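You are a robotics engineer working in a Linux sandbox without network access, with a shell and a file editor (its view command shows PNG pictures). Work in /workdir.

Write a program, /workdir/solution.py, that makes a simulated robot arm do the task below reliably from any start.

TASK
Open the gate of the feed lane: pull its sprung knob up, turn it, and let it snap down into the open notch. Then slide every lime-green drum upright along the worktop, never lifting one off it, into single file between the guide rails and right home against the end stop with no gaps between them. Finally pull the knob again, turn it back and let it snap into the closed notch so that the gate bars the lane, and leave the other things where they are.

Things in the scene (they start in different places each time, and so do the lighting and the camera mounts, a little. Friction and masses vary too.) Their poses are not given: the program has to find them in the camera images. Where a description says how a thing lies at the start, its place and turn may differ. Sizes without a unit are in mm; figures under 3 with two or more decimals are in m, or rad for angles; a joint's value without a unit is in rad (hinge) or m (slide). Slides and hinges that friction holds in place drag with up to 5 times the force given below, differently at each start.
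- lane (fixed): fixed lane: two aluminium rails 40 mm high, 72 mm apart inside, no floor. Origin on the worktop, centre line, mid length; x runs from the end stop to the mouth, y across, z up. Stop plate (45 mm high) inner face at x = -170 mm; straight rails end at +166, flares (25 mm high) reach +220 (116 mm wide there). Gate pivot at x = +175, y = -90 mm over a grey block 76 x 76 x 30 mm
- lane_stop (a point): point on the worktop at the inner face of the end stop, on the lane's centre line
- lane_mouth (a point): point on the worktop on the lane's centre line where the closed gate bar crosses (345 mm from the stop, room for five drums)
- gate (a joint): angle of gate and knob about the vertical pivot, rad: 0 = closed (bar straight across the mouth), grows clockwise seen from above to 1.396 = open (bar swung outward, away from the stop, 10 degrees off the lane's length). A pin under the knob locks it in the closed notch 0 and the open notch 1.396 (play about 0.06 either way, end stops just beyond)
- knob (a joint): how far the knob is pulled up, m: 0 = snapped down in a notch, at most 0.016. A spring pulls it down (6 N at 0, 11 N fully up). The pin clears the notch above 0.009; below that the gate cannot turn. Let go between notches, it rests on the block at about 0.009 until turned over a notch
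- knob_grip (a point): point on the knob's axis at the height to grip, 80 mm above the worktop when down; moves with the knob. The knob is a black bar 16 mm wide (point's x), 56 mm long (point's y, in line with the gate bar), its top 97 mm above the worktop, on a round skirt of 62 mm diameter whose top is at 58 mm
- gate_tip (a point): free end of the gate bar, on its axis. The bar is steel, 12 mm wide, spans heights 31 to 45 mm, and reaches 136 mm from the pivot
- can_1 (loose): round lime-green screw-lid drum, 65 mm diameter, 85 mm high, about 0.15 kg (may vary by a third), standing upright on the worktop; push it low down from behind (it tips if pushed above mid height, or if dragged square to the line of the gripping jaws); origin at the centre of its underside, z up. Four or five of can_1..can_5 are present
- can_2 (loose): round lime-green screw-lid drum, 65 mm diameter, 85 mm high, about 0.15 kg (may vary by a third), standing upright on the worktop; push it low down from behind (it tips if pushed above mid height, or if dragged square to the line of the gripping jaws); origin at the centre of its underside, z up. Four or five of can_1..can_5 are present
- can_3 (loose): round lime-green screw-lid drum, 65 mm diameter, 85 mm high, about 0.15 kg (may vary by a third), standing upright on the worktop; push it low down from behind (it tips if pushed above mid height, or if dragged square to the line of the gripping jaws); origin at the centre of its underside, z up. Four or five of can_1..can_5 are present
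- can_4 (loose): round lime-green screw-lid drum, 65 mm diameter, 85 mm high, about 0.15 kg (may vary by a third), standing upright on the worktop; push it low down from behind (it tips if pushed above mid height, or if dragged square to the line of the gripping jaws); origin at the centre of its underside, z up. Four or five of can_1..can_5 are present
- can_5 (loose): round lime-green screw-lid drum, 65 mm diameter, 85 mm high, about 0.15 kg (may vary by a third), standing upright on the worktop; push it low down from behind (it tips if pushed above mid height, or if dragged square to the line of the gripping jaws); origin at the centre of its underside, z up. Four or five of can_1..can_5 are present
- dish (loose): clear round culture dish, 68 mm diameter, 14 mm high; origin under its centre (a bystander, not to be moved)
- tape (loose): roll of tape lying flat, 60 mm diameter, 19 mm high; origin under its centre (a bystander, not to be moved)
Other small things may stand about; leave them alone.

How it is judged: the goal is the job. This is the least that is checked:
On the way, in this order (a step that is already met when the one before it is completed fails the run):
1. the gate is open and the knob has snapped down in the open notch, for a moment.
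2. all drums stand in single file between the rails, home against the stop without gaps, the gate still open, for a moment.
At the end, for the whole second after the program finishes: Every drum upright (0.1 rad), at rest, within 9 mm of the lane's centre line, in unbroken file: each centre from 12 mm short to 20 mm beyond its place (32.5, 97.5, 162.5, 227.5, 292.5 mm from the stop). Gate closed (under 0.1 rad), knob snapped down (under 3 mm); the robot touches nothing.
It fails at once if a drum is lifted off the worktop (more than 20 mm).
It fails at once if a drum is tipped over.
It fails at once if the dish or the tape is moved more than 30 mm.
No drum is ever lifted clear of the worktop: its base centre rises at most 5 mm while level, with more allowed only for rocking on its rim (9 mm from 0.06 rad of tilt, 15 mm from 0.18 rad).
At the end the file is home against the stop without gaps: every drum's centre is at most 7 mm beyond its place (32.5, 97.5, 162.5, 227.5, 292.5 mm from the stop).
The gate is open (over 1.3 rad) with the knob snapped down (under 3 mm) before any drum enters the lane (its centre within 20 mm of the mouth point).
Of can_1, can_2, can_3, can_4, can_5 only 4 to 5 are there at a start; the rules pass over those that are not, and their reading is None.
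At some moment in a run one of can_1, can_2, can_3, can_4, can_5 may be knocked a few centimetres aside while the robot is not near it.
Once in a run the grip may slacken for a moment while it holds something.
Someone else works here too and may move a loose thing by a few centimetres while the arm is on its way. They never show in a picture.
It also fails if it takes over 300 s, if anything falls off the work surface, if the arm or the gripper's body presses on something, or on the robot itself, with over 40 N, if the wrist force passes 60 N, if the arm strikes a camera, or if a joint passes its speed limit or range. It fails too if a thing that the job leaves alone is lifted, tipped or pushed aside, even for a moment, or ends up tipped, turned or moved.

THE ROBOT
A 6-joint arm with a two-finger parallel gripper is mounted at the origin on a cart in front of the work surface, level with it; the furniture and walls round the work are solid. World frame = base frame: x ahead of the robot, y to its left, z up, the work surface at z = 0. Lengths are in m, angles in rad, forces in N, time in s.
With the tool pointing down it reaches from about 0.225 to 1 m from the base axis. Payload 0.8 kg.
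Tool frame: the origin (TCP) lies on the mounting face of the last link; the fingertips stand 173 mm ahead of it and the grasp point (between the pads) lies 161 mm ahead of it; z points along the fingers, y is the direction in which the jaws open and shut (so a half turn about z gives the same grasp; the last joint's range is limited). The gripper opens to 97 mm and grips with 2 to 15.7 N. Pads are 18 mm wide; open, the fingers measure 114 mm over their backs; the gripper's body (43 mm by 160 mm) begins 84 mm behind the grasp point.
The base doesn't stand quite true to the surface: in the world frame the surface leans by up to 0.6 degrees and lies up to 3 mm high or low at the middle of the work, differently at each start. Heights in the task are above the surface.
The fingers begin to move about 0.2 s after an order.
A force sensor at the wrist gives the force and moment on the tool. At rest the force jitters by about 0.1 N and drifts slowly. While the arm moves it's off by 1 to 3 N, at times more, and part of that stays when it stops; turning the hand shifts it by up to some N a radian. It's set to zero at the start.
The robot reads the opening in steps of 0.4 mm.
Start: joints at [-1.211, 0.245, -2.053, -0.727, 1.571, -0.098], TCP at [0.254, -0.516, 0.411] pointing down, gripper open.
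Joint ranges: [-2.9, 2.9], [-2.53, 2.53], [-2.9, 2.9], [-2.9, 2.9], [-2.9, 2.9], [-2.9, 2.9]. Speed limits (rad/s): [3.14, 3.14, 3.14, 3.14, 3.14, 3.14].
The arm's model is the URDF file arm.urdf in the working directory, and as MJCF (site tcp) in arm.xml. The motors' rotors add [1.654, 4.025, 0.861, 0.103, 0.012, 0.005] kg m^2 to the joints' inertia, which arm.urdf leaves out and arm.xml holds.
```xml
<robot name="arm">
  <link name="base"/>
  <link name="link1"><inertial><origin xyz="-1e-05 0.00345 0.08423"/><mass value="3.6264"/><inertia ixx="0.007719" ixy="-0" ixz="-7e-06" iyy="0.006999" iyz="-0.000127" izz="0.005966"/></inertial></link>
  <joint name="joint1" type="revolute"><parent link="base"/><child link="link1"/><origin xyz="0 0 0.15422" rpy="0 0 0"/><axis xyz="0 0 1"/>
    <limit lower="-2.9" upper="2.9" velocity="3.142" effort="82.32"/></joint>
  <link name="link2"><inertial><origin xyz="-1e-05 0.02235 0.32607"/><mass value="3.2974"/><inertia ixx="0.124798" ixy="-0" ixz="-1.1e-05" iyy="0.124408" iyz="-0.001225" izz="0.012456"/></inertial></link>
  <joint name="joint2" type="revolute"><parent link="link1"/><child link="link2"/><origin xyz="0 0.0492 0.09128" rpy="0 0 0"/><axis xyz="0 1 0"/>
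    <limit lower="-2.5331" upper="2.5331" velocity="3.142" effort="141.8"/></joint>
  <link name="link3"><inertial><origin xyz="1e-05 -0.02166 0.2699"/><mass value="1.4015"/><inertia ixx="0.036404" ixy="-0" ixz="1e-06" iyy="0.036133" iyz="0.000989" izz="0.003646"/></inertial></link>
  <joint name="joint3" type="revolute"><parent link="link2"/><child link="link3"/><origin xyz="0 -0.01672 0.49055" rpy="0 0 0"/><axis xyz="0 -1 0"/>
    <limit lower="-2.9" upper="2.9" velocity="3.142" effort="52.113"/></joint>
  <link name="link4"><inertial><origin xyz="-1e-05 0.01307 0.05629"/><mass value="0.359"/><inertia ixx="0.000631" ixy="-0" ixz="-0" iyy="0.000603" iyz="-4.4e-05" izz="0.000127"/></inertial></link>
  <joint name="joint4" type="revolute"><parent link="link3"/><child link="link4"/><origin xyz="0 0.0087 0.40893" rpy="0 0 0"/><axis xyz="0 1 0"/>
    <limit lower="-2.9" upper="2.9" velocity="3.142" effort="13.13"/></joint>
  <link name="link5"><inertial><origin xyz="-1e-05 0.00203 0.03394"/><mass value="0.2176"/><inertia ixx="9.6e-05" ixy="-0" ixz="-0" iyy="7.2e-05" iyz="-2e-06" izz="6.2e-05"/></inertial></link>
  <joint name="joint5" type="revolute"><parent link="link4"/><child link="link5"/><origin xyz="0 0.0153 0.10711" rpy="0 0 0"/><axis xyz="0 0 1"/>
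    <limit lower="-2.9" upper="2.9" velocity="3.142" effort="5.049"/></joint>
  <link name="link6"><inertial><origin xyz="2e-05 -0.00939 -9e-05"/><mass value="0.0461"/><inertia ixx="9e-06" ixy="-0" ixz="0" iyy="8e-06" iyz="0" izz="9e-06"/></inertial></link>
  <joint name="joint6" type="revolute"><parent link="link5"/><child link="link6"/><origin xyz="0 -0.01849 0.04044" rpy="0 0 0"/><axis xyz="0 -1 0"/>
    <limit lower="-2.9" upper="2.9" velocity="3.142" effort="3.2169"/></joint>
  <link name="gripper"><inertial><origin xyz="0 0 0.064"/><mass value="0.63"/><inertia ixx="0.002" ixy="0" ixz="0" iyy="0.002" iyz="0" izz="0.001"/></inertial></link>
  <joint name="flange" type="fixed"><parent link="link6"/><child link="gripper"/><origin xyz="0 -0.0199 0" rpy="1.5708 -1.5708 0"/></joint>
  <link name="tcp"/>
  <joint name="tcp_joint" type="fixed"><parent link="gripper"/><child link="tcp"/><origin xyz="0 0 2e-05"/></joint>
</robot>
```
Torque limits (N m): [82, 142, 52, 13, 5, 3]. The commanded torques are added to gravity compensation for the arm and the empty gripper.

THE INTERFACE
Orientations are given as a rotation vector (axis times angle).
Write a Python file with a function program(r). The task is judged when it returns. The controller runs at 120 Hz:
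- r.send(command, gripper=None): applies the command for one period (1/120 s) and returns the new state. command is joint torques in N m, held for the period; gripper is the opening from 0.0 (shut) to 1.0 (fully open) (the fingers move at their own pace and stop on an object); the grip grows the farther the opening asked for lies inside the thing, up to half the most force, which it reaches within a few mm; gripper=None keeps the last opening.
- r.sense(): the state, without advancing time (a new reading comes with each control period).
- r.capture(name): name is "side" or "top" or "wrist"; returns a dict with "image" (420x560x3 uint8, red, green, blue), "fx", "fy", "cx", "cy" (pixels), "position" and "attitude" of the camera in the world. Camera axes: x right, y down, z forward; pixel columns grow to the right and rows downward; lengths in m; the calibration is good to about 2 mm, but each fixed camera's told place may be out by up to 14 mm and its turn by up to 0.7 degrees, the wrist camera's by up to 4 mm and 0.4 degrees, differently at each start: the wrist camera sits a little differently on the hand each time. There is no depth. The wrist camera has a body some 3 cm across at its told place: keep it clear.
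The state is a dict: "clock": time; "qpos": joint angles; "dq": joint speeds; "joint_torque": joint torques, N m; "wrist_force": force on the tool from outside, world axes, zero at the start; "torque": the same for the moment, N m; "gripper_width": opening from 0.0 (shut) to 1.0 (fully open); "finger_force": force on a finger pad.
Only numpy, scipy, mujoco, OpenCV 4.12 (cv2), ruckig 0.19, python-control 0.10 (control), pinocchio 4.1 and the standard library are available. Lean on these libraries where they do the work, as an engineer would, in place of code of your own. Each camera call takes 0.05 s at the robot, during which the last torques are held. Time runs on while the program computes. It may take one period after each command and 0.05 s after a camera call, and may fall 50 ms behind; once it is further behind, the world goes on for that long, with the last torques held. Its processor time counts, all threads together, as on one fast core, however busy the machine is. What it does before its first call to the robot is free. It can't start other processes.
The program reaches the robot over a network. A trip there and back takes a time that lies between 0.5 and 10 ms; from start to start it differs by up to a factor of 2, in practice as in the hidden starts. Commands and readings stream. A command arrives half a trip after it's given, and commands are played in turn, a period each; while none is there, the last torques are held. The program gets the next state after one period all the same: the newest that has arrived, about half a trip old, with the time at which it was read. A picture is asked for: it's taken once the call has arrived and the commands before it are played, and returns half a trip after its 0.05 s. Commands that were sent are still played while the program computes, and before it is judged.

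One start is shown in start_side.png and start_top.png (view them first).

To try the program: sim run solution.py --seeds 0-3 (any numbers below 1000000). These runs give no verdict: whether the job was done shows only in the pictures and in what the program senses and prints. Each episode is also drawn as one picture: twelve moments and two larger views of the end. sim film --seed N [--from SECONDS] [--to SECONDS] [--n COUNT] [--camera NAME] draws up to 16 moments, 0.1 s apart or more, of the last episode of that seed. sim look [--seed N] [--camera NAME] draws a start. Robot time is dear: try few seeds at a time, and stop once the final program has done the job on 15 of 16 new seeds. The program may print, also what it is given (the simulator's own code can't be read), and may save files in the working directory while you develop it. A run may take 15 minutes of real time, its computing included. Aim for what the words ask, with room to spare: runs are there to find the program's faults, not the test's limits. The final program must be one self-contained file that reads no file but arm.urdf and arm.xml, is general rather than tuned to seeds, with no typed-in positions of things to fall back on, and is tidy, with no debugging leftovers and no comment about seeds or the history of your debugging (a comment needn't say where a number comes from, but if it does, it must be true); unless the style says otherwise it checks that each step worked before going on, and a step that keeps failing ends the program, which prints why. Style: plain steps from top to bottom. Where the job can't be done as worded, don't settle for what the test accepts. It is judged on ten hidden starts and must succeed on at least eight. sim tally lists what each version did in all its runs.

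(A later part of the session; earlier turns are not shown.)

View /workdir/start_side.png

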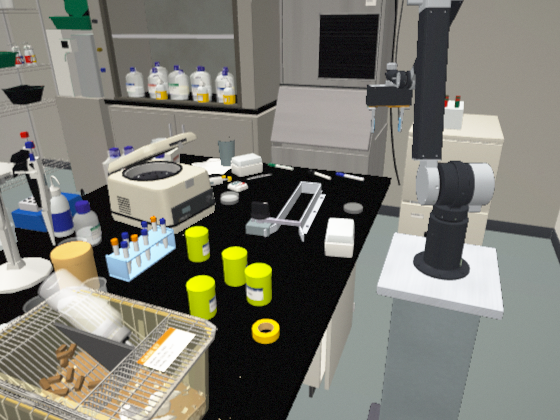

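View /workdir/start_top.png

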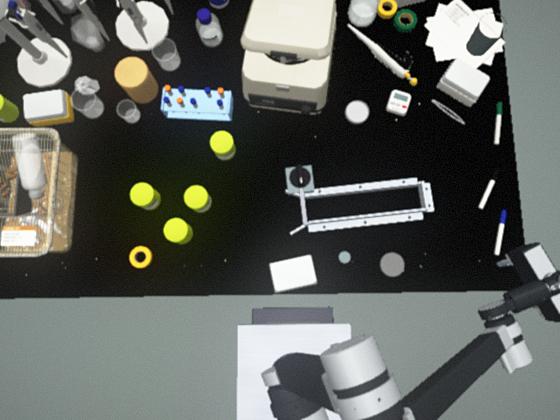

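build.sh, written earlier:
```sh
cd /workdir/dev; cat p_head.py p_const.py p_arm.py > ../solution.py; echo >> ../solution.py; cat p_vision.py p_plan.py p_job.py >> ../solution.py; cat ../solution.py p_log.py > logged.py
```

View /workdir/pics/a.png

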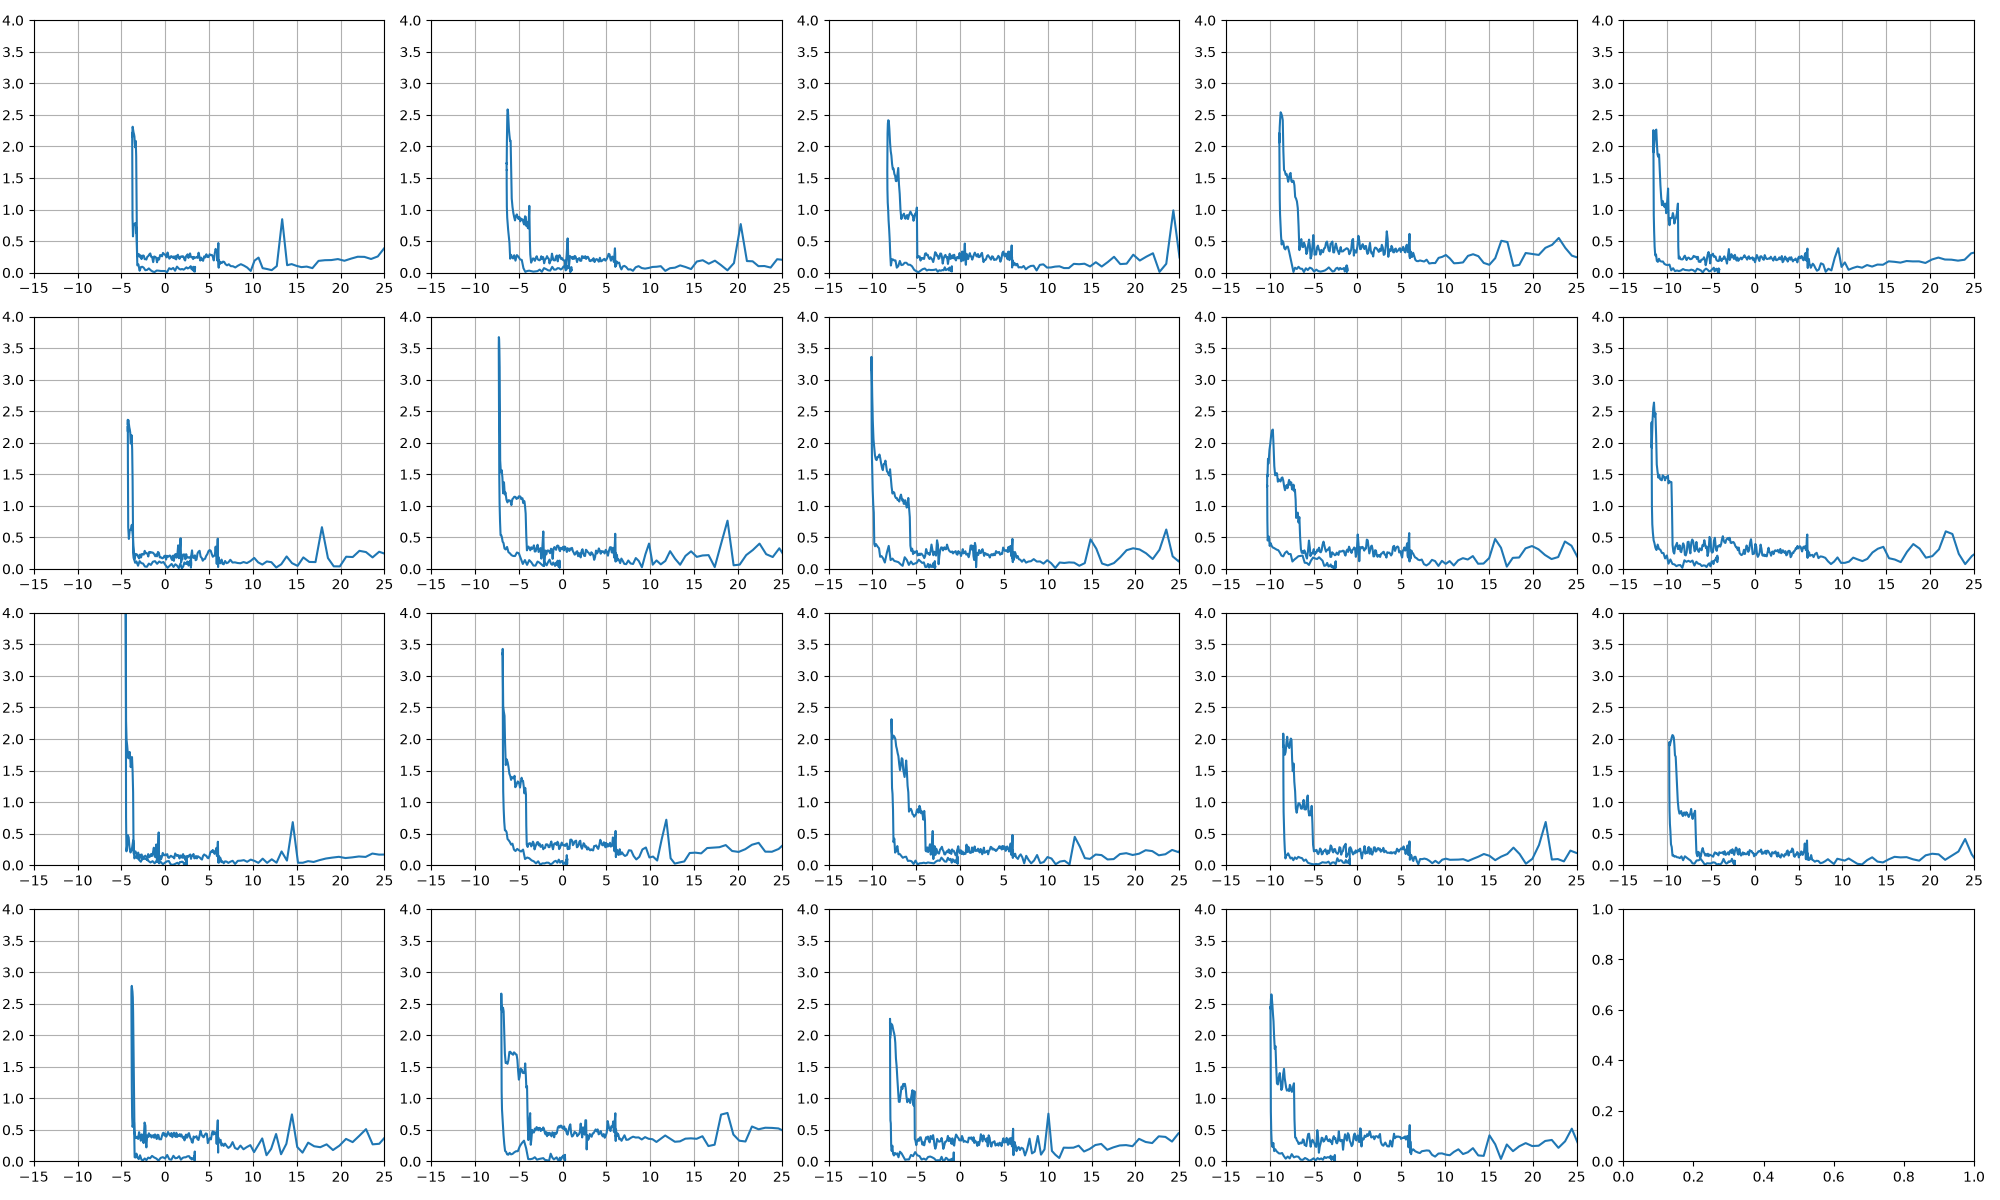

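```bash
cd /workdir && PYTHONPATH=dev python - <<'EOF'
from ed import ed
ed('const',"HOME_FORCE = 1.8      # N: enough to feel the stop, too little to tilt a drum over it","HOME_FORCE = 1.1      # N: above one drum's drag, yet gentle on the file and the low stop",
"SHUT_HALF_WIDTH = 0.0085\n","","KNOB_PULL = 0.0135\n","KNOB_PULL = 0.0135    # clears the notch, short of the knob's end stop\nKNOB_DROP = 0.004     # the knob is let go this high, its pin well into the notch\n")
ed('arm',"JAW_SPAN = 0.097\n","JAW_SPAN = 0.097\nPAD_WIDTH = 0.018\nFINGER_THICKNESS = 0.0085\n")
ed('vision',"""        self.lime = np.clip(green - blue - 3 * np.maximum(red - green - 5, 0), 0, None)
""","""        lime = green - blue - 3 * np.maximum(red - green - 5, 0)
        self.lime = np.clip(np.where(green > 250, 2.2 * lime, lime), 0, 175)  # overexposure pales the lids
""")
s=open('dev/p_job.py').read()
a=s.index("        def twist():"); b=s.index("        if notch == GATE_OPEN:"); s=s[:a]+'''        def lag():
            """How far the knob has twisted between the pads, from how it pries them apart."""
            return (self.gap() - KNOB_WIDTH) / PAD_WIDTH

'''+s[b:]
a=s.index("            if not arm.move(on_knob(KNOB_Z + KNOB_PULL, notch)"); b=s.index("        self.jaws(KNOB_GAP)\n")
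s=s[:a]+'''            if arm.move(on_knob(KNOB_Z + KNOB_PULL, notch), spin=0.7, stop=lambda: lag() > 0.17):
                beyond = notch + np.sign(notch - self.gate) * lag()
                arm.move(on_knob(KNOB_Z + KNOB_PULL, beyond), spin=0.3, stop=lambda: lag() > 0.2)
            else:
                self.say("the knob would not turn")
            self.to_height(KNOB_Z + KNOB_DROP, 0.025, stop=seated)
'''+s[b:]
s=s.replace("SHUT_HALF_WIDTH","FINGER_THICKNESS").replace("HOME_FORCE + 0.8 * len(file)","HOME_FORCE + 0.6 * len(file)").replace("- KNOB_WIDTH) > 0.004","- KNOB_WIDTH) > 0.002").replace("turn it to a notch and let it down there","turn it to a notch and let it snap down there")
open('dev/p_job.py','w').write(s)
EOF
sh dev/build.sh; python dev/t_lid.py 21077 20578 23648 19979 | cut -c1-170; python - <<'EOF'
import pickle,glob
exec(open('solution.py').read())
for f in glob.glob('dev/log_*.pkl'):
  L,pics,lane,corr,frame=pickle.load(open(f,'rb'))
  class A: bench_rotation,bench_origin=frame
  print(f,''.join(p['name'][0]+str(len(find_drums(View(p,A,corr[p['name']])))) for p in pics))
EOF
cat solution.py | sed -n '1,60p;/the steps$/,$p'; awk 'length>110' solution.py; python -m pyflakes solution.py
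```

```text
21077 ['-0.001/-0.0', '-0.001/0.0', '0.000/-0.0', '1.378/0.0', '1.378/0.1', '1.378/-0.0', '1.378/0.0', '1.378/0.1', '1.378/0.0', '1.378/0.0', '1.378/0.1', '1.378/-0.1', '
    (np.float64(0.7916666666666666), np.float64(82.90772736378204), np.float32(155.29883), 'wrist', 43.7, array([0.482, 0.112]))
    (np.float64(0.7916666666666666), np.float64(127.0708946814904), np.float32(175.0), 'top', 61.3, array([0.434, 0.244]))
    (np.float64(0.8125), np.float64(127.07793093950322), np.float32(175.0), 'top', 30.4, array([0.434, 0.244]))
    (np.float64(0.8333333333333334), np.float64(128.9217497996795), np.float32(174.13672), 'top', 29.9, array([0.454, 0.399]))
    (np.float64(0.8333333333333334), np.float64(127.32116699218751), np.float32(174.96875), 'top', 41.3, array([0.434, 0.244]))
    (np.float64(0.8333333333333334), np.float64(104.46694711538461), np.float32(156.2539), 'wrist', 140.3, array([ 0.636, -0.147]))
20578 ['0.000/0.0', '0.000/0.1', '0.000/0.1', '1.325/0.2', '1.325/0.1', '1.325/0.0', '1.325/-0.0', '1.325/0.0', '1.325/0.1', '0.039/-0.0'] peak F at 40.875 min lime 154.6
    (np.float64(0.4583333333333333), np.float64(71.84691443810098), np.float32(175.0), 'top', 131.3, array([ 0.44 , -0.191]))
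    (np.float64(0.7291666666666666), np.float64(134.73260654547278), np.float32(174.70312), 'top', 33.2, array([0.418, 0.127]))
    (np.float64(0.7291666666666666), np.float64(134.62417993790066), np.float32(175.0), 'top', 44.0, array([0.418, 0.127]))
    (np.float64(0.75), np.float64(135.0553448016827), np.float32(174.12793), 'top', 0.2, array([0.418, 0.127]))
    (np.float64(0.75), np.float64(135.23005558894232), np.float32(174.34375), 'top', 32.8, array([0.418, 0.127]))
    (np.float64(0.7708333333333334), np.float64(128.6085173778045), np.float32(175.0), 'top', 64.8, array([0.426, 0.388]))
23648 ['-0.005/-0.1', '-0.005/-0.1', '-0.005/-0.1', '1.385/-0.2', '1.385/-0.4', '1.386/-0.3', '1.385/-0.4', '1.385/-0.4', '1.385/-0.3', '0.002/-0.1'] peak F at 10.9 min l
    (np.float64(0.2708333333333333), np.float64(45.739401792868584), np.float32(153.94922), 'wrist', 13.1, array([0.541, 0.371]))
    (np.float64(0.3958333333333333), np.float64(82.53236428285257), np.float32(174.69336), 'top', 29.9, array([0.421, 0.324]))
    (np.float64(0.4166666666666667), np.float64(82.85334347455932), np.float32(174.97363), 'top', 29.4, array([0.421, 0.324]))
    (np.float64(0.4375), np.float64(83.0849139873798), np.float32(174.98438), 'top', 62.0, array([0.421, 0.324]))
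    (np.float64(0.4375), np.float64(82.43200683593751), np.float32(174.09375), 'top', 100.5, array([0.421, 0.324]))
    (np.float64(0.4583333333333333), np.float64(82.38012069310899), np.float32(173.125), 'top', 40.7, array([0.421, 0.324]))
19979 ['-0.001/-0.0', '0.000/-0.0', '0.000/-0.0', '0.083/-0.0', '1.376/-0.2', '1.376/-0.1', '1.375/-0.2', '1.375/-0.2', '1.376/-0.2', '1.376/-0.2', '0.013/-0.1'] peak F a
    (np.float64(0.7291666666666666), np.float64(65.56177696814905), np.float32(154.46875), 'wrist', 24.1, array([0.473, 0.275]))
    (np.float64(0.7291666666666666), np.float64(127.5530223357372), np.float32(174.67188), 'top', 31.2, array([0.473, 0.275]))
    (np.float64(0.75), np.float64(127.86129056490385), np.float32(175.0), 'top', 0.2, array([0.473, 0.276]))
    (np.float64(0.75), np.float64(127.28776667668271), np.float32(175.0), 'top', 31.7, array([0.473, 0.276]))
    (np.float64(0.75), np.float64(124.99507336738783), np.float32(174.90234), 'top', 31.7, array([0.577, 0.259]))
    (np.float64(0.75), np.float64(124.63388609274841), np.float32(174.24316), 'top', 31.7, array([0.539, 0.45 ]))
dev/log_20578.pkl t5w1w2w0w0w1w1w1w0w4w0t5w0t5w0w0t5w2w1t5w1w2t5w2w3t4w1w4t4w1w5t3w5t3
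dev/log_19979.pkl t5w2w1w1w1w0w0w2w0w0w5w0t5w0t5w2w0t5w2w0t5w3w1t5w1w2t5w1w3t4w2w4t3w1w5t3w5t3
dev/log_23648.pkl t5w0w3w1w0w1w1w1w1w5w0t5w0t5w1w0t5w1w1t5w2w2t5w3w3t4w2w4t3w1w5t3w5t3
dev/log_22438.pkl t4w0w2w3w0w2w2w2w0w4w0t4w0t4w2w0t4w2w0t4w3w1t4w1t4w1t4w1t4w1t4w1t4w1t4w1t4
dev/log_21167.pkl t5w0w1w3w0w1w2w1w1w5w0t5w0t5w2w0t5w3w0t5w3w0t5w3w1t5w4w2t5w3w3t4w2w4t3w1w5t3w5t3
dev/log_21077.pkl t5w0w4w1w1w1w1w0w1w5w1t5w1t5w2w1t5w2w2t5w1w3t5w1w4t4w1w4t3w1w4t3w1w4t3w1w4t3w1w4t3w1w4t3w1w4t3
dev/log_24259.pkl t5w1w0w4w0w1w1w2w0w5w0t5w0t5w2w0t5w2w0t5w3w1t5w4w2t5w2w3t4w2w4t3w1w5t3w5t3
"""Open the feed lane's gate, slide the lime drums home in single file, shut the gate.

The steps are in program(), at the end. Lengths are in m, angles in rad. Unless said
otherwise, places are in the bench frame: the world frame, levelled onto the worktop.
A hand pose is (x, y, z, yaw, lean, tip): the place of the fingertips, the heading of
the side that carries the camera, and the hand's tilt about the line of the jaws (lean)
and about the horizontal square to it (tip).
"""
import cv2
import mujoco
import numpy as np
from ruckig import (ControlInterface, InputParameter, OutputParameter, Result, Ruckig,
                    Synchronization)
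from scipy.ndimage import distance_transform_edt, map_coordinates, maximum_filter
from scipy.optimize import least_squares
from scipy.sparse import csr_matrix
from scipy.sparse.csgraph import dijkstra
from scipy.spatial.transform import Rotation

cv2.setNumThreads(1)

# The things, as described. The lane's parts are in the lane's own frame.
DRUM_RADIUS, DRUM_HEIGHT = 0.0325, 0.085
STOP_X, RAIL_END_X, RAIL_Y, RAIL_HEIGHT = -0.170, 0.166, 0.036, 0.040
FLARE_END = (0.220, 0.058)
PIVOT = np.array([0.175, -0.090])
BLOCK_HALF = 0.038
GATE_CLOSED, GATE_OPEN = 0.0, 1.396
BAR_LENGTH, BAR_HALF_WIDTH, BAR_TOP = 0.136, 0.006, 0.045
KNOB_WIDTH, KNOB_LENGTH, KNOB_TOP = 0.016, 0.056, 0.097
# Measured: the rails' feet, the white pointer on top of the knob, a drum between the pads.
FOOT_Y = 0.062
POINTER_RADIUS, POINTER_Z = 0.018, 0.099
DRUM_WAIST = 0.063

# How the hand works. Heights are those of the fingertips.
CLEAR_Z = 0.125       # passes over the knob and the drums
HOP_Z = 0.100         # passes over a drum
SLIDE_Z = 0.012       # grips or pushes a drum
KNOB_Z = 0.065        # grips the knob
KNOB_PULL = 0.0135    # clears the notch, short of the knob's end stop
KNOB_DROP = 0.004     # the knob is let go this high, its pin well into the notch
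KNOB_LEAN = 0.25      # keeps the camera back from whatever stands behind the knob
PUSH_TIP = 0.08       # lets the fingertips touch a drum first, low down
KNOB_GAP = 0.044      # jaws open round the knob
DRUM_GAP = 0.086      # jaws open round a drum
DRUM_GRIP = 0.058     # opening asked for to hold one
DRUM_PRESS = 4.0      # N with which a gripped drum is kept down on the worktop
HOME_FORCE = 1.1      # N: above one drum's drag, yet gentle on the file and the low stop
ENTRY_X, RELEASE_X = 0.25, 0.158  # along the lane: where a drum is lined up, and let go

DT = 1 / 120
FINGER_REACH = 0.173
JAW_SPAN = 0.097
PAD_WIDTH = 0.018
FINGER_THICKNESS = 0.0085


class Failure(Exception):
    """A step that could not be done."""
# ---------------------------------------------------------------- the steps

class Job:
    """The arm, what is known of the scene, and the steps that use both."""

    def __init__(self, robot):
        self.arm = Arm(robot)
        self.corrections = {"top": np.zeros(6), "wrist": np.zeros(6)}
        self.lane = self.chart = None
        self.drums = []  # centres in the lane's frame
        self.gate, self.knob_lift = GATE_CLOSED, 0.0

    def say(self, text):
        print(f"{self.arm.state['clock']:6.1f} s  {text}")

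    def look(self, camera):
        self.arm.rest()
        return View(self.arm.robot.capture(camera), self.arm, self.corrections[camera])

    def at(self, xy, z, yaw=0.0, lean=0.0, tip=0.0):
        """A hand pose given in the lane's frame."""
        return pose(self.lane.to_bench(xy), z, self.lane.hand_yaw + yaw, lean, tip)

    def jaws(self, gap, wait=True):
        """Ask for an opening; if told to wait, return the opening at which the fingers stop."""
        arm = self.arm
        arm.opening = gap / JAW_SPAN
        if wait:
            arm.wait(0.3)
            before = np.inf
            while abs(self.gap() - before) > 0.0005:
                before = self.gap()
                arm.wait(0.08)
        return self.gap()

    def gap(self):
        return self.arm.state["gripper_width"] * JAW_SPAN

    def feels(self, direction, limit):
        """A test for the force along a direction having grown by the limit."""
        before = self.arm.wrench[:3].copy()
        return lambda: (self.arm.wrench[:3] - before) @ direction > limit

    def feels_sideways(self, limit):
        """The same for a force across the fingertips, told from the moment, which is steadier."""
        before = self.arm.wrench[3:5].copy()
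        return lambda: np.linalg.norm(self.arm.wrench[3:5] - before) > limit * FINGER_REACH

    def to_height(self, z, speed=0.25, stop=None):
        target = self.arm.pose.copy()
        target[2] = z
        return self.arm.move(target, speed, stop=stop)

    def lower(self, z):
        """Come straight down, unless the fingers meet something on the way."""
        return self.to_height(z, 0.1, stop=self.feels((0, 0, 1), 6))

    def travel(self, target, gap=DRUM_GAP):
        """Rise clear of everything, then set the jaws while going to a pose."""
        if self.arm.pose[2] < CLEAR_Z - 0.001:
            self.to_height(CLEAR_Z)
        self.jaws(gap, wait=False)
        self.arm.move(target)

    # ---- finding things

    def first_look(self):
        """Find the lane and the drums, roughly, in the top picture."""
        view = self.look("top")
        lane = match_lane(view, np.array([0.55, 0.0]), 0.4, np.radians(np.arange(0, 360, 3)))
        self.lane = match_lane(view, lane.origin, 0.02, lane.yaw + np.radians(np.arange(-3, 3, 0.5)))
        self.chart_from(view)
        if len(self.drums) not in (4, 5):
            raise Failure(f"{len(self.drums)} drums are to be seen, not four or five")
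        self.say(f"found the lane and {len(self.drums)} drums")

    def chart_from(self, view):
        drums = find_drums(view)
        self.drums = [self.lane.to_lane(drum) for drum in drums]
        self.chart = Chart(view, self.lane, drums)

    def lookout(self):
        """Hold the hand high over the lane, where it hides nothing in front of the mouth."""
        self.travel(self.at((0.02, 0), 0.22))

    def measure_lane(self):
        """Fit the lane and the wrist camera's true seat to views from all round."""
        self.lookout()
        views = [self.look("wrist")]
        self.lane = match_lane(views[0], self.lane.origin, 0.05,
                               self.lane.yaw + np.radians(np.arange(-4, 4, 0.5)))
        for xy, yaw in [((0.16, 0.0), -2.2), ((0.19, 0.06), -1.3), ((0.14, 0.0), 0.0), ((0.15, 0.06), 1.2)]:
            self.travel(self.at(xy, 0.17, yaw))
            views.append(self.look("wrist"))
        self.lane, self.corrections["wrist"] = fit_lane(views, self.lane)

    def calibrate_top_camera(self):
        """Make the top camera agree with the wrist camera about the drums and the knob."""
        middle = np.mean(self.drums, axis=0)
        self.travel(self.at(middle + (0, 0.06), 0.33))
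        drums = find_drums(self.look("wrist"))
        self.lookout()
        gate, _ = read_gate(self.look("wrist"), self.lane)
        view = self.look("top")
        pairs = [(view.pixels(seen, DRUM_HEIGHT), drum, DRUM_HEIGHT)
                 for seen in find_drums(view) for drum in drums if np.linalg.norm(seen - drum) < 0.04]
        if len(pairs) < 2:
            raise Failure("the top and wrist cameras do not agree about the drums")
        rough = match_lane(view, self.lane.origin, 0.05, [self.lane.yaw])
        pointer = find_pointer(view, pointer_place(rough, gate))
        if pointer is not None:
            pairs.append((pointer, pointer_place(self.lane, gate), POINTER_Z))
        self.corrections["top"] = fit_top_camera(view, *zip(*pairs))

    def touch_worktop(self, wish):
        """Touch the worktop at a free spot near the wished one; returns the point touched."""
        spots = grid(np.arange(0.0, 0.6, 0.01), np.arange(-0.25, 0.25, 0.01)).reshape(-1, 2)
        for _ in range(3):
            free = ((self.chart.read(self.chart.low_distance(self.gate, self.drums), spots) > 0.06)
                    & (self.chart.hand_room(self.gate, spots, 0.0) > 0.035))
            spot = spots[np.argmin(np.linalg.norm(spots - wish, axis=1) + 10 * ~free)]
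            self.travel(self.at(spot, CLEAR_Z), 0)
            self.update_drums(self.look("wrist"))
            if min(np.linalg.norm(drum - spot) for drum in self.drums) < DRUM_RADIUS + 0.04:
                continue
            if self.lower(0.010):
                self.arm.wait(0.1)
                if not self.to_height(-0.012, 0.007, stop=self.feels((0, 0, 1), 3)):
                    return self.arm.hand()[0]
        raise Failure("could not feel the worktop")

    def level_frame(self, touched):
        """Lay the bench frame on the plane through the touched points."""
        touched = np.array(touched)
        slope_x, slope_y, height = np.linalg.lstsq(np.c_[touched[:, :2], np.ones(len(touched))],
                                                   touched[:, 2], rcond=None)[0]
        if np.hypot(slope_x, slope_y) > 0.02:
            raise Failure("the touched points do not lie on a level worktop")
        self.to_height(CLEAR_Z)
        self.arm.reframe(Rotation.from_rotvec([slope_y, -slope_x, 0]).as_matrix(), np.array([0, 0, height]))
        self.say(f"worktop leans by {1000 * slope_x:.1f}, {1000 * slope_y:.1f} mrad")

    def update_drums(self, view):
        """Each lid in a wrist picture replaces the known drum nearest to it; returns which."""
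        seen = []
        for drum in map(self.lane.to_lane, find_drums(view)):
            index = int(np.argmin(np.linalg.norm(np.array(self.drums) - drum, axis=1)))
            if index not in seen:
                seen.append(index)
                self.drums[index] = drum
        return seen

    def take_stock(self):
        """From the lookout: the gate and the file by the wrist camera, the rest from the top."""
        count = len(self.drums)
        for _ in range(3):
            self.lookout()
            view = self.look("wrist")
            self.gate, self.knob_lift = read_gate(view, self.lane)
            filed = [drum for drum in map(self.lane.to_lane, find_drums(view))
                     if in_lane(drum) and drum[0] < RELEASE_X + 0.02]
            self.chart_from(self.look("top"))
            self.drums = filed + [drum for drum in self.drums if (drum[0] > RELEASE_X or not in_lane(drum))
                                  and all(np.linalg.norm(drum - other) > 0.04 for other in filed)]
            if len(self.drums) == count:
                return
        raise Failure(f"{len(self.drums)} of the {count} drums are to be seen")

    def file(self):
        """The drums in the lane, from the stop outward."""
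        return sorted(filter(in_lane, self.drums), key=lambda drum: drum[0])

    def file_is_home(self):
        along = np.array([drum[0] for drum in self.file()])
        gaps = np.diff(along, prepend=STOP_X - DRUM_RADIUS) - 2 * DRUM_RADIUS
        return all(gaps < 0.002) and all(np.cumsum(gaps) < 0.003)

    def gate_is(self, notch):
        return abs(self.gate - notch) < 0.08 and self.knob_lift < 0.003

    # ---- the gate

    def in_gates_way(self):
        """Which drums the opening gate would strike or shut in."""
        def shut_in(drum):
            return behind_gate(drum) and plan_slide(self.chart, GATE_OPEN, drum, [], park=False)[0] > 1.5

        return [i for i, drum in enumerate(self.drums)
                if not in_lane(drum) and (self.chart.in_swing(drum) or shut_in(drum))]

    def turn_knob(self, notch):
        """Pull the knob, turn it to a notch and let it snap down there."""
        arm = self.arm

        def on_knob(z, gate):
            return self.at(PIVOT, z, -gate, KNOB_LEAN)

        def lag():
            """How far the knob has twisted between the pads, from how it pries them apart."""
            return (self.gap() - KNOB_WIDTH) / PAD_WIDTH

        if notch == GATE_OPEN:
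            self.travel(self.at((0.27, 0.04), 0.15))
            self.update_drums(self.look("wrist"))
            if self.in_gates_way():
                return self.say("a drum has got into the gate's swing")
        self.travel(on_knob(CLEAR_Z, self.gate), KNOB_GAP)
        if not self.lower(KNOB_Z + max(self.knob_lift, 0)):
            return self.say("the fingers met something above the knob")
        if abs(self.jaws(0) - KNOB_WIDTH) > 0.002:
            self.say("the knob is not between the fingers")
        else:
            seated = self.feels((0, 0, 1), 1.5)
            self.to_height(KNOB_Z + KNOB_PULL, 0.03, stop=self.feels((0, 0, -1), 20))
            if arm.move(on_knob(KNOB_Z + KNOB_PULL, notch), spin=0.7, stop=lambda: lag() > 0.17):
                beyond = notch + np.sign(notch - self.gate) * lag()
                arm.move(on_knob(KNOB_Z + KNOB_PULL, beyond), spin=0.3, stop=lambda: lag() > 0.2)
            else:
                self.say("the knob would not turn")
            self.to_height(KNOB_Z + KNOB_DROP, 0.025, stop=seated)
        self.jaws(KNOB_GAP)

    # ---- the drums

    def plan(self, index, park):
        others = self.drums[:index] + self.drums[index + 1:]
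        return plan_slide(self.chart, self.gate, self.drums[index], others, park)

    def grip_drum(self, choice, park):
        """Grip the easiest of some drums, low down; returns its way, or None if it did not work."""
        _, way, index = min(((*self.plan(index, park), index) for index in choice), key=lambda plan: plan[0])
        if way is None:
            raise Failure("no drum has a free way to slide along")
        for _ in range(3):
            self.travel(self.at(way[0, :2], CLEAR_Z, way[0, 2]))
            if index not in self.update_drums(self.look("wrist")):
                break
            moved = np.linalg.norm(self.drums[index] - way[0, :2])
            _, way = self.plan(index, park)
            if way is None:
                break
            if moved < 0.01:
                self.arm.move(self.at(way[0, :2], HOP_Z, way[0, 2]))
                if self.lower(SLIDE_Z) and abs(self.jaws(DRUM_GRIP) - DRUM_WAIST) < 0.003:
                    return way
                self.jaws(DRUM_GAP)
                break
        self.say("the drum is not where it was")
        return None

    def slide(self, way):
        """Slide the gripped drum along a way and let go; returns whether it got to the end."""
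        arm = self.arm
        press = arm.wrench[2] + DRUM_PRESS
        dragging = self.feels_sideways(9)

        def snagged():
            return dragging() or self.gap() < DRUM_WAIST - 0.003

        self.to_height(SLIDE_Z - 0.002, 0.004, stop=self.feels((0, 0, 1), DRUM_PRESS / 2))
        done = all(arm.move(self.at((x, y), arm.pose[2], yaw), 0.12, 1.0, snagged, press)
                   for x, y, yaw in way[1:])
        self.jaws(DRUM_GAP)
        if not done:
            self.say("the drum snagged or slipped")
        return done

    def park_drum(self):
        """Slide one drum out of the gate's swing."""
        way = self.grip_drum(self.in_gates_way(), park=True)
        if way is not None and self.slide(way):
            self.say("slid a drum out of the gate's swing")

    def feed_drum(self):
        """Slide one drum in between the rails and push it home."""
        count = len(self.file()) + 1
        way = self.grip_drum([i for i, drum in enumerate(self.drums) if not in_lane(drum)], park=False)
        if way is None:
            return
        way = np.r_[way, [(RELEASE_X, 0, 0)]]
        if self.slide(np.delete(way, -2, axis=0) if way[-3, 2] == 0 and way[-3, 1] == 0 else way):
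            self.to_height(HOP_Z)
            self.push_home((RELEASE_X, 0), count, HOME_FORCE)

    def push_home(self, last, count, force):
        """With shut fingers, push the file's last drum on until it takes more than the force."""
        arm = self.arm
        behind = DRUM_RADIUS + FINGER_THICKNESS

        def pushing(x, z=SLIDE_Z):
            return self.at((x + behind, last[1] if x > RAIL_END_X else 0), z, tip=-PUSH_TIP)

        self.jaws(0, wait=False)
        arm.move(pushing(last[0] + 0.012, HOP_Z))
        self.jaws(0)
        if not self.lower(SLIDE_Z):
            return self.say("there is no room behind the drum")
        arm.wait(0.15)
        jammed, arrived = self.feels_sideways(force + 3), self.feels_sideways(force)
        home = place_in_file(count - 1)
        if arm.move(pushing(min(last[0], home + 0.006)), 0.09, stop=jammed):
            arm.move(pushing(home - 0.014), 0.012, stop=arrived)
        arm.move(pushing(self.lane.to_lane(arm.pose[:2])[0] - behind + 0.008), 0.05)

    def close_up_file(self):
        """Push a file with gaps in it home."""
        file = self.file()
        self.travel(self.at(file[-1], CLEAR_Z), 0)
        self.push_home(file[-1], len(file), HOME_FORCE + 0.6 * len(file))

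    # ---- the steps, each tried until the cameras show that it has worked

    def survey(self):
        """Find everything: by the top camera, by touch, then closely by the wrist camera."""
        self.first_look()
        self.level_frame([self.touch_worktop(wish) for wish in [(0.05, 0.13), (0.5, 0.15), (0.4, -0.1)]])
        self.measure_lane()
        self.calibrate_top_camera()
        self.take_stock()

    def open_gate(self):
        """Open the gate. A drum that stands in its way is slid aside first."""
        for _ in range(8):
            if self.in_gates_way():
                self.park_drum()
            else:
                self.turn_knob(GATE_OPEN)
            self.take_stock()
            if self.gate_is(GATE_OPEN):
                return self.say(f"gate open: {self.gate:.3f} rad, knob at {1000 * self.knob_lift:.1f} mm")
        raise Failure("the gate would not open")

    def fill_lane(self):
        """Slide the drums in one by one, each right home before the next."""
        for _ in range(len(self.drums) + 5):
            if not self.file_is_home():
                self.close_up_file()
            elif len(self.file()) < len(self.drums):
                self.feed_drum()
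            self.take_stock()
            self.say("file, mm from the stop: " + " ".join(f"{1000 * (x - STOP_X):.1f}" for x, _ in self.file()))
            if self.file_is_home() and len(self.file()) == len(self.drums):
                return
        raise Failure("the drums would not all go home")

    def shut_gate(self):
        for _ in range(4):
            self.turn_knob(GATE_CLOSED)
            self.take_stock()
            if self.gate_is(GATE_CLOSED):
                return self.say(f"gate shut: {self.gate:.3f} rad, knob at {1000 * self.knob_lift:.1f} mm")
        raise Failure("the gate would not shut")


def in_lane(drum):
    return STOP_X < drum[0] < 0.21 and abs(drum[1]) < 0.025


def place_in_file(n):
    return STOP_X + (2 * n + 1) * DRUM_RADIUS


def program(r):
    job = Job(r)
    try:
        job.survey()
        job.open_gate()
        job.fill_lane()
        job.shut_gate()
        if not job.file_is_home():
            job.say("the file was knocked apart while the gate was being shut")
            job.open_gate()
            job.fill_lane()
            job.shut_gate()
        if not job.file_is_home():
            raise Failure("the file does not stay home")
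        job.say("done")
    except Failure as why:
        job.say(f"stopped: {why}")
    job.arm.rest()
        body = xy[..., None, :] + grid(np.linspace(-0.08, 0.08, 7), [-0.022, 0.022]).reshape(-1, 2) @ turn(yaw).T
        ending = 0.05 * (cost + opening) + 0.8 * to_mouth + np.where((spare > 0.025) & ~behind_gate(places), 0, np.inf)
            self.say("file, mm from the stop: " + " ".join(f"{1000 * (x - STOP_X):.1f}" for x, _ in self.file()))
solution.py:14:1: 'scipy.ndimage.distance_transform_edt' imported but unused
solution.py:14:1: 'scipy.ndimage.map_coordinates' imported but unused
solution.py:14:1: 'scipy.ndimage.maximum_filter' imported but unused
```

```bash
cd /workdir && PYTHONPATH=dev python - <<'EOF'
from ed import ed
ed('head',"from scipy.ndimage import distance_transform_edt, map_coordinates, maximum_filter\n","")
ed('job','''        if notch == GATE_OPEN:
            self.travel(self.at((0.27, 0.04), 0.15))
            self.update_drums(self.look("wrist"))
            if self.in_gates_way():
                return self.say("a drum has got into the gate's swing")
''','',
'''            if self.in_gates_way():
                self.park_drum()
''','''            if not self.in_gates_way():
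                self.travel(self.at((0.27, 0.04), 0.15))  # a last, close look at the swing
                self.update_drums(self.look("wrist"))
            if self.in_gates_way():
                self.park_drum()
''',
'''        if way is None:
            return
        way = np.r_[way, [(RELEASE_X, 0, 0)]]
        if self.slide(np.delete(way, -2, axis=0) if way[-3, 2] == 0 and way[-3, 1] == 0 else way):
''','''        if way is not None and self.slide(way):
''',
'''            self.say("file, mm from the stop: " + " ".join(f"{1000 * (x - STOP_X):.1f}" for x, _ in self.file()))
''','''            places = (f"{1000 * (x - STOP_X):.1f} ({1000 * y:+.0f})" for x, y in self.file())
            self.say("file, mm from the stop (and off centre): " + "  ".join(places))
''')
ed('plan','''        way[1:, 1][np.logical_and.accumulate(on_centre_line[::-1])[::-1]] = 0
''','''        way[1:, 1][np.logical_and.accumulate(on_centre_line[::-1])[::-1]] = 0
        if not way[-2, 1:].any():  # already lined up at the corner before
            way = way[:-1]
        way = np.r_[way, [(RELEASE_X, 0, 0)]]
''',
"    in front of the mouth or, to park","    just between the rails or, to park",
"""        body = xy[..., None, :] + grid(np.linspace(-0.08, 0.08, 7), [-0.022, 0.022]).reshape(-1, 2) @ turn(yaw).T
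""","""        outline = grid(np.linspace(-0.08, 0.08, 7), [-0.022, 0.022]).reshape(-1, 2)
        body = xy[..., None, :] + outline @ turn(yaw).T
""",
"""        ending = 0.05 * (cost + opening) + 0.8 * to_mouth + np.where((spare > 0.025) & ~behind_gate(places), 0, np.inf)
""","""        ending = 0.05 * (cost + opening) + 0.8 * to_mouth
        ending[:, (spare < 0.025) | behind_gate(places)] = np.inf
""")
EOF
sh dev/build.sh; python -m pyflakes solution.py; time sim run solution.py --seeds 1001-1004
```

```text
seed 1001: ran (52.63 s, 0.74 s of it while the program computed)
  peaks (forces smoothed over 0.04 s; joint_speed as a share of its limit): {'wrist_N': 14.02, 'joint_speed': 0.61}; upsets: ['grip slack at 44.1 s']
  printed:
       0.2 s  found the lane and 4 drums
      18.8 s  worktop leans by -6.0, 4.3 mrad
      37.6 s  slid a drum out of the gate's swing
      51.1 s  stopped: the knob is not to be seen
seed 1002: ran (168.72 s, 3.57 s of it while the program computed)
  peaks (forces smoothed over 0.04 s; joint_speed as a share of its limit): {'wrist_N': 13.97, 'joint_speed': 0.62}; upsets: ['can_1 knocked at 53.4 s']
  printed:
       0.2 s  found the lane and 5 drums
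      18.5 s  worktop leans by -2.3, -4.4 mrad
      37.1 s  slid a drum out of the gate's swing
      45.8 s  slid a drum out of the gate's swing
      59.5 s  gate open: 1.395 rad, knob at -0.1 mm
      77.9 s  file, mm from the stop (and off centre): 30.8 (+4)
      97.3 s  file, mm from the stop (and off centre): 30.7 (+4)  95.8 (+2)
     117.6 s  file, mm from the stop (and off centre): 30.7 (+4)  95.6 (+2)  159.5 (+4)
     137.1 s  file, mm from the stop (and off centre): 30.7 (+4)  95.5 (+2)  159.2 (+4)  222.7 (-4)
     157.3 s  file, mm from the stop (and off centre): 30.7 (+4)  95.6 (+2)  159.2 (+4)  222.3 (-4)  286.6 (+1)
     167.1 s  gate shut: 0.003 rad, knob at -0.1 mm
     167.1 s  done
seed 1003: ran (135.05 s, 2.1 s of it while the program computed)
  peaks (forces smoothed over 0.04 s; joint_speed as a share of its limit): {'wrist_N': 15.22, 'joint_speed': 0.58}; upsets: ['can_1 was moved 34 mm at 7.9 s', 'can_2 knocked at 12.7 s']
  printed:
       0.2 s  found the lane and 4 drums
      18.5 s  worktop leans by -0.7, 4.0 mrad
      43.0 s  gate open: 1.396 rad, knob at 0.1 mm
      62.1 s  file, mm from the stop (and off centre): 31.8 (+2)
      82.2 s  file, mm from the stop (and off centre): 31.7 (+2)  96.8 (+4)
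     103.2 s  file, mm from the stop (and off centre): 31.7 (+2)  96.6 (+4)  160.7 (-5)
     123.4 s  file, mm from the stop (and off centre): 31.8 (+2)  96.6 (+4)  160.5 (-5)  224.9 (+1)
     133.5 s  gate shut: 0.000 rad, knob at 0.2 mm
     133.5 s  done
seed 1004: ran (163.6 s, 2.77 s of it while the program computed)
  peaks (forces smoothed over 0.04 s; joint_speed as a share of its limit): {'wrist_N': 14.17, 'joint_speed': 0.53}; upsets: ['can_5 knocked at 10.4 s', 'grip slack at 36.3 s', 'can_1 was moved 32 mm at 54.2 s']
  printed:
       0.2 s  found the lane and 5 drums
      18.7 s  worktop leans by 4.5, 6.0 mrad
      37.1 s  the knob would not turn
      50.7 s  gate open: 1.392 rad, knob at -0.3 mm
      71.1 s  file, mm from the stop (and off centre): 31.0 (+1)
      91.8 s  file, mm from the stop (and off centre): 30.8 (+1)  95.4 (+3)
     111.9 s  file, mm from the stop (and off centre): 30.8 (+2)  95.0 (+4)  159.2 (-3)
     132.3 s  file, mm from the stop (and off centre): 30.8 (+2)  94.9 (+4)  158.8 (-3)  223.3 (+5)
     152.3 s  file, mm from the stop (and off centre): 30.8 (+2)  95.0 (+4)  158.8 (-3)  222.9 (+5)  287.4 (+0)
     162.1 s  gate shut: 0.002 rad, knob at -0.2 mm
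     162.1 s  done
seed 1001 drawn, picture: /workdir/pics/film_13_1001.png
seed 1002 drawn, picture: /workdir/pics/film_13_1002.png
seed 1003 drawn, picture: /workdir/pics/film_13_1003.png
seed 1004 drawn, picture: /workdir/pics/film_13_1004.png
4 run

real	4m0.681s
user	0m0.050s
sys	0m0.005s
```

View /workdir/pics/film_13_1001.png

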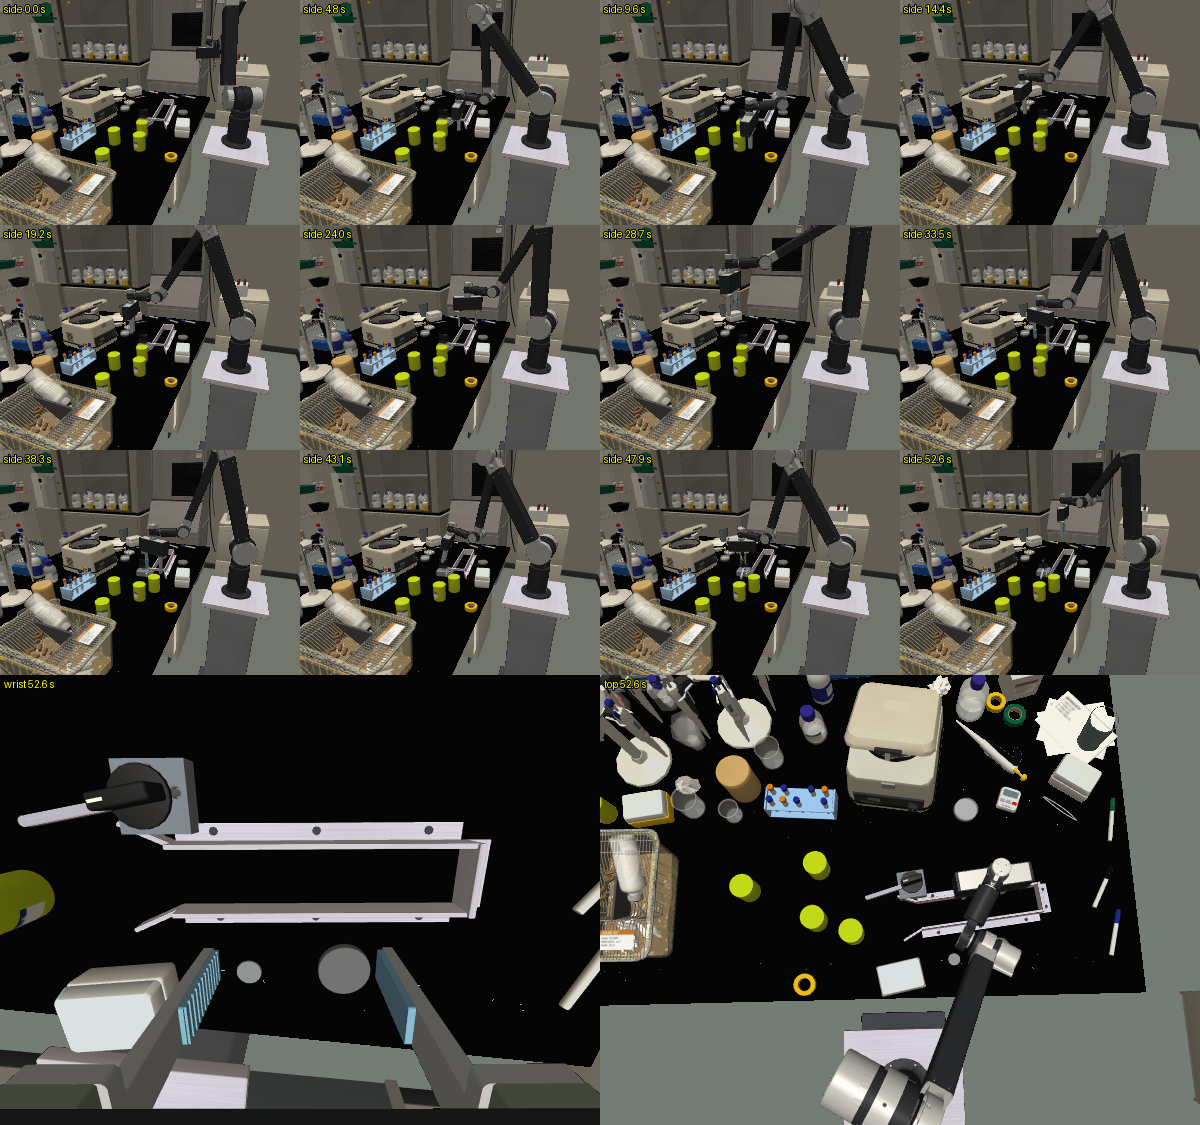

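```bash
cd /workdir && cp solution.py dev/old.py && PYTHONPATH=dev python - <<'EOF'
from ed import ed
s=open('dev/p_vision.py').read()
a=s.index("def find_pointer"); b=s.index("def pointer_place")
s=s[:a]+'''def find_pointer(view, lane, gate):
    """Pixel at the middle of the knob's pointer, a white stripe on black, or None."""
    cell = 0.00025
    stripe = np.zeros((41, 77), np.float32)
    stripe[12:-12, 10:-10] = 1
    surround = 1 - cv2.dilate(stripe, np.ones((5, 5), np.uint8))
    span = cell * np.arange(-100, 101)
    places = pointer_place(lane, gate) + grid(span, span) @ turn(lane.yaw - gate).T
    contrast = cv2.matchTemplate(view.sample(view.white, places, POINTER_Z),
                                 stripe / stripe.sum() - surround / surround.sum(), cv2.TM_CCORR)
    _, best, _, (j, i) = cv2.minMaxLoc(contrast)
    if best < 45 or not (0 < i < contrast.shape[0] - 1 and 0 < j < contrast.shape[1] - 1):
        return None
    return view.pixels(places[i + stripe.shape[0] // 2, j + stripe.shape[1] // 2], POINTER_Z)


'''+s[b:]
open('dev/p_vision.py','w').write(s)
ed('vision',"find_pointer(view, pointer_place(lane, x[3]))","find_pointer(view, lane, x[3])","find_pointer(view, place)","find_pointer(view, lane, angle)")
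ed('job',"find_pointer(view, pointer_place(rough, gate))","find_pointer(view, rough, gate)")
EOF
sh dev/build.sh; cat > dev/t_ptr.py <<'EOF'
import pickle,glob,sys
sys.path[:0]=['.','dev']; import old
exec(open('solution.py').read().replace("    if best < 45","    B.append(best)\n    if best < 45")); B=[]
np.set_printoptions(precision=1,suppress=True,linewidth=200)
for f in sorted(glob.glob('dev/log_*.pkl')):
  L,pics,lane,corr,frame=pickle.load(open(f,'rb')); lane=Lane(*lane)
  class A: bench_rotation,bench_origin=frame
  V=[View(p,A,corr[p['name']]) for p in pics]; W=[v for v in V if v.shot['name']=='wrist']
  k=[i for i,v in enumerate(W) if abs(v.position[2]-.372)<.01][0]
  print(f); out=[]
  for v in W[k:k+5]+[[v for v in V if v.shot['name']=='top'][1]]:
    p=find_pointer(v,lane,0.); q=old.find_pointer(v,pointer_place(lane,0.))
    out.append((round(B[-1]),None if p is None else 1e3*(v.on_plane(p,POINTER_Z)-pointer_place(lane,0.)),q is not None))
  print('  ',out)
  l2,c2=fit_lane(W[k:k+5],Lane(lane.origin[0]+.004,lane.origin[1]-.004,lane.yaw+.01)); print('   refit',1e3*(l2.origin-lane.origin),1e3*(l2.yaw-lane.yaw),1e3*(c2-corr['wrist']))
  print('  ',[('%.2f/%.1f'%(g[0],1e3*g[1]),round(B[-1])) for g in (read_gate(v.aim(c2),l2) for v in W if abs(v.position[2]-.372)<.01)])
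EOF
python dev/t_ptr.py
```

```text
dev/log_19979.pkl
   [(141, array([ 0.2, -0. ]), True), (131, array([0., 0.]), True), (140, array([ 0., -0.]), True), (148, array([ 0.2, -0. ]), True), (150, array([0., 0.]), True), (89, array([-0. , -0.2]), True)]
   refit [0.1 0. ] 0.3112797043081095 [ 0.   0.5 -0.   1.6 -0.2 -0.3]
   [('-0.00/0.0', 141), ('0.00/0.0', 142), ('-0.00/0.0', 142), ('0.08/0.0', 143), ('1.38/-0.4', 139), ('1.38/-0.4', 137), ('1.38/-0.4', 136), ('1.38/-0.4', 135), ('1.38/-0.4', 135), ('1.38/-0.4', 135), ('0.01/0.0', 138)]
dev/log_20578.pkl
   [(147, array([ 0.2, -0. ]), True), (141, array([ 0., -0.]), True), (152, array([-0.2,  0. ]), True), (147, array([ 0.2, -0. ]), True), (152, array([0., 0.]), True), (95, array([-0.6, -0.4]), True)]
   refit [0.2 0.1] 0.05663776200393045 [-0.6  0.5 -0.3  1.4  1.9 -0.4]
   [('0.00/0.4', 147), ('0.00/0.4', 146), ('0.00/0.4', 145), ('1.32/-0.2', 141), ('1.32/-0.2', 140), ('1.32/-0.2', 139), ('1.32/-0.5', 138), ('1.32/-0.5', 138), ('1.32/-0.2', 136), ('0.04/-0.0', 141)]
dev/log_21077.pkl
   [(146, array([0.2, 0. ]), True), (152, array([0., 0.]), True), (152, array([ 0., -0.]), True), (151, array([0.2, 0. ]), True), (154, array([0., 0.]), True), (81, array([-1. , -0.4]), True)]
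   refit [0.1 0.1] -0.012233107143488908 [-0.4  0.4 -0.2  1.3  1.4 -0.6]
   [('-0.00/0.0', 146), ('-0.00/0.0', 149), ('-0.00/0.0', 149), ('1.38/-0.4', 148), ('1.38/-0.4', 147), ('1.38/-0.4', 146), ('1.38/-0.4', 147), ('1.38/-0.4', 147), ('1.38/-0.4', 147), ('1.38/-0.4', 147), ('1.38/-0.4', 147), ('1.37/-0.4', 146), ('1.37/-0.4', 147), ('1.38/-0.4', 147)]
dev/log_21167.pkl
   [(149, array([0.2, 0. ]), True), (158, array([-0.2, -0. ]), True), (164, array([0., 0.]), True), (131, array([0., 0.]), True), (162, array([0., 0.]), True), (104, array([-1. , -0.3]), True)]
   refit [0.1 0.2] 0.35910583539910945 [-0.4 -0.1 -0.4 -0.3  1.5 -0.6]
   [('-0.00/0.1', 149), ('-0.00/0.0', 151), ('-0.00/0.0', 151), ('-0.00/0.0', 150), ('-0.00/0.0', 151), ('1.40/-0.4', 150), ('1.40/-0.4', 150), ('1.40/-0.4', 150), ('1.40/-0.4', 151), ('1.40/-0.4', 150), ('1.40/-0.4', 150), ('0.00/0.0', 150)]
dev/log_22438.pkl
   [(151, array([ 0., -0.]), True), (145, array([-0., -0.]), True), (149, array([ 0., -0.]), True), (143, array([0.2, 0. ]), True), (151, array([0., 0.]), True), (82, array([-0.7, -0.1]), True)]
   refit [0. 0.] -0.029074915104621013 [-0.2  0.3 -0.1  1.1  0.5 -0.1]
   [('-0.00/0.0', 151), ('-0.00/0.0', 154), ('-0.00/0.4', 154), ('-0.00/0.4', 155), ('1.39/-0.4', 151), ('1.39/-0.4', 149), ('1.39/0.0', 150), ('1.39/0.0', 150), ('1.39/-0.4', 150), ('1.39/0.0', 150), ('1.39/0.0', 150), ('1.39/0.0', 151), ('1.39/0.0', 150)]
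dev/log_23648.pkl
   [(148, array([ 0.3, -0.2]), True), (137, array([0., 0.]), True), (148, array([ 0., -0.]), True), (145, array([0.2, 0. ]), True), (150, array([ 0. , -0.2]), True), (104, array([-0.7, -0.5]), True)]
   refit [-0.1 -0.1] -0.46516771017901526 [ 0.   0.   0.1  0.  -0.2  0.6]
   [('-0.00/0.1', 148), ('-0.00/0.1', 144), ('-0.00/0.1', 144), ('1.39/-0.6', 141), ('1.39/-0.7', 139), ('1.39/-0.7', 138), ('1.39/-0.7', 137), ('1.39/-0.7', 135), ('1.39/-0.7', 135), ('0.00/0.0', 142)]
dev/log_24259.pkl
   [(141, array([0.2, 0. ]), True), (130, array([ 0., -0.]), True), (139, array([ 0., -0.]), True), (142, array([0.2, 0. ]), True), (144, array([0., 0.]), True), (85, array([-0.2, -0.5]), True)]
   refit [0.1 0.1] 0.21488216377885117 [-0.2  0.2 -0.1  0.7  0.7 -0.7]
   [('0.00/0.0', 141), ('0.00/0.0', 141), ('0.00/0.0', 141), ('0.00/0.0', 141), ('1.36/0.0', 138), ('1.36/-0.4', 137), ('1.36/-0.4', 137), ('1.36/-0.4', 136), ('1.36/-0.4', 135), ('1.36/-0.4', 135), ('0.03/0.0', 140)]
```

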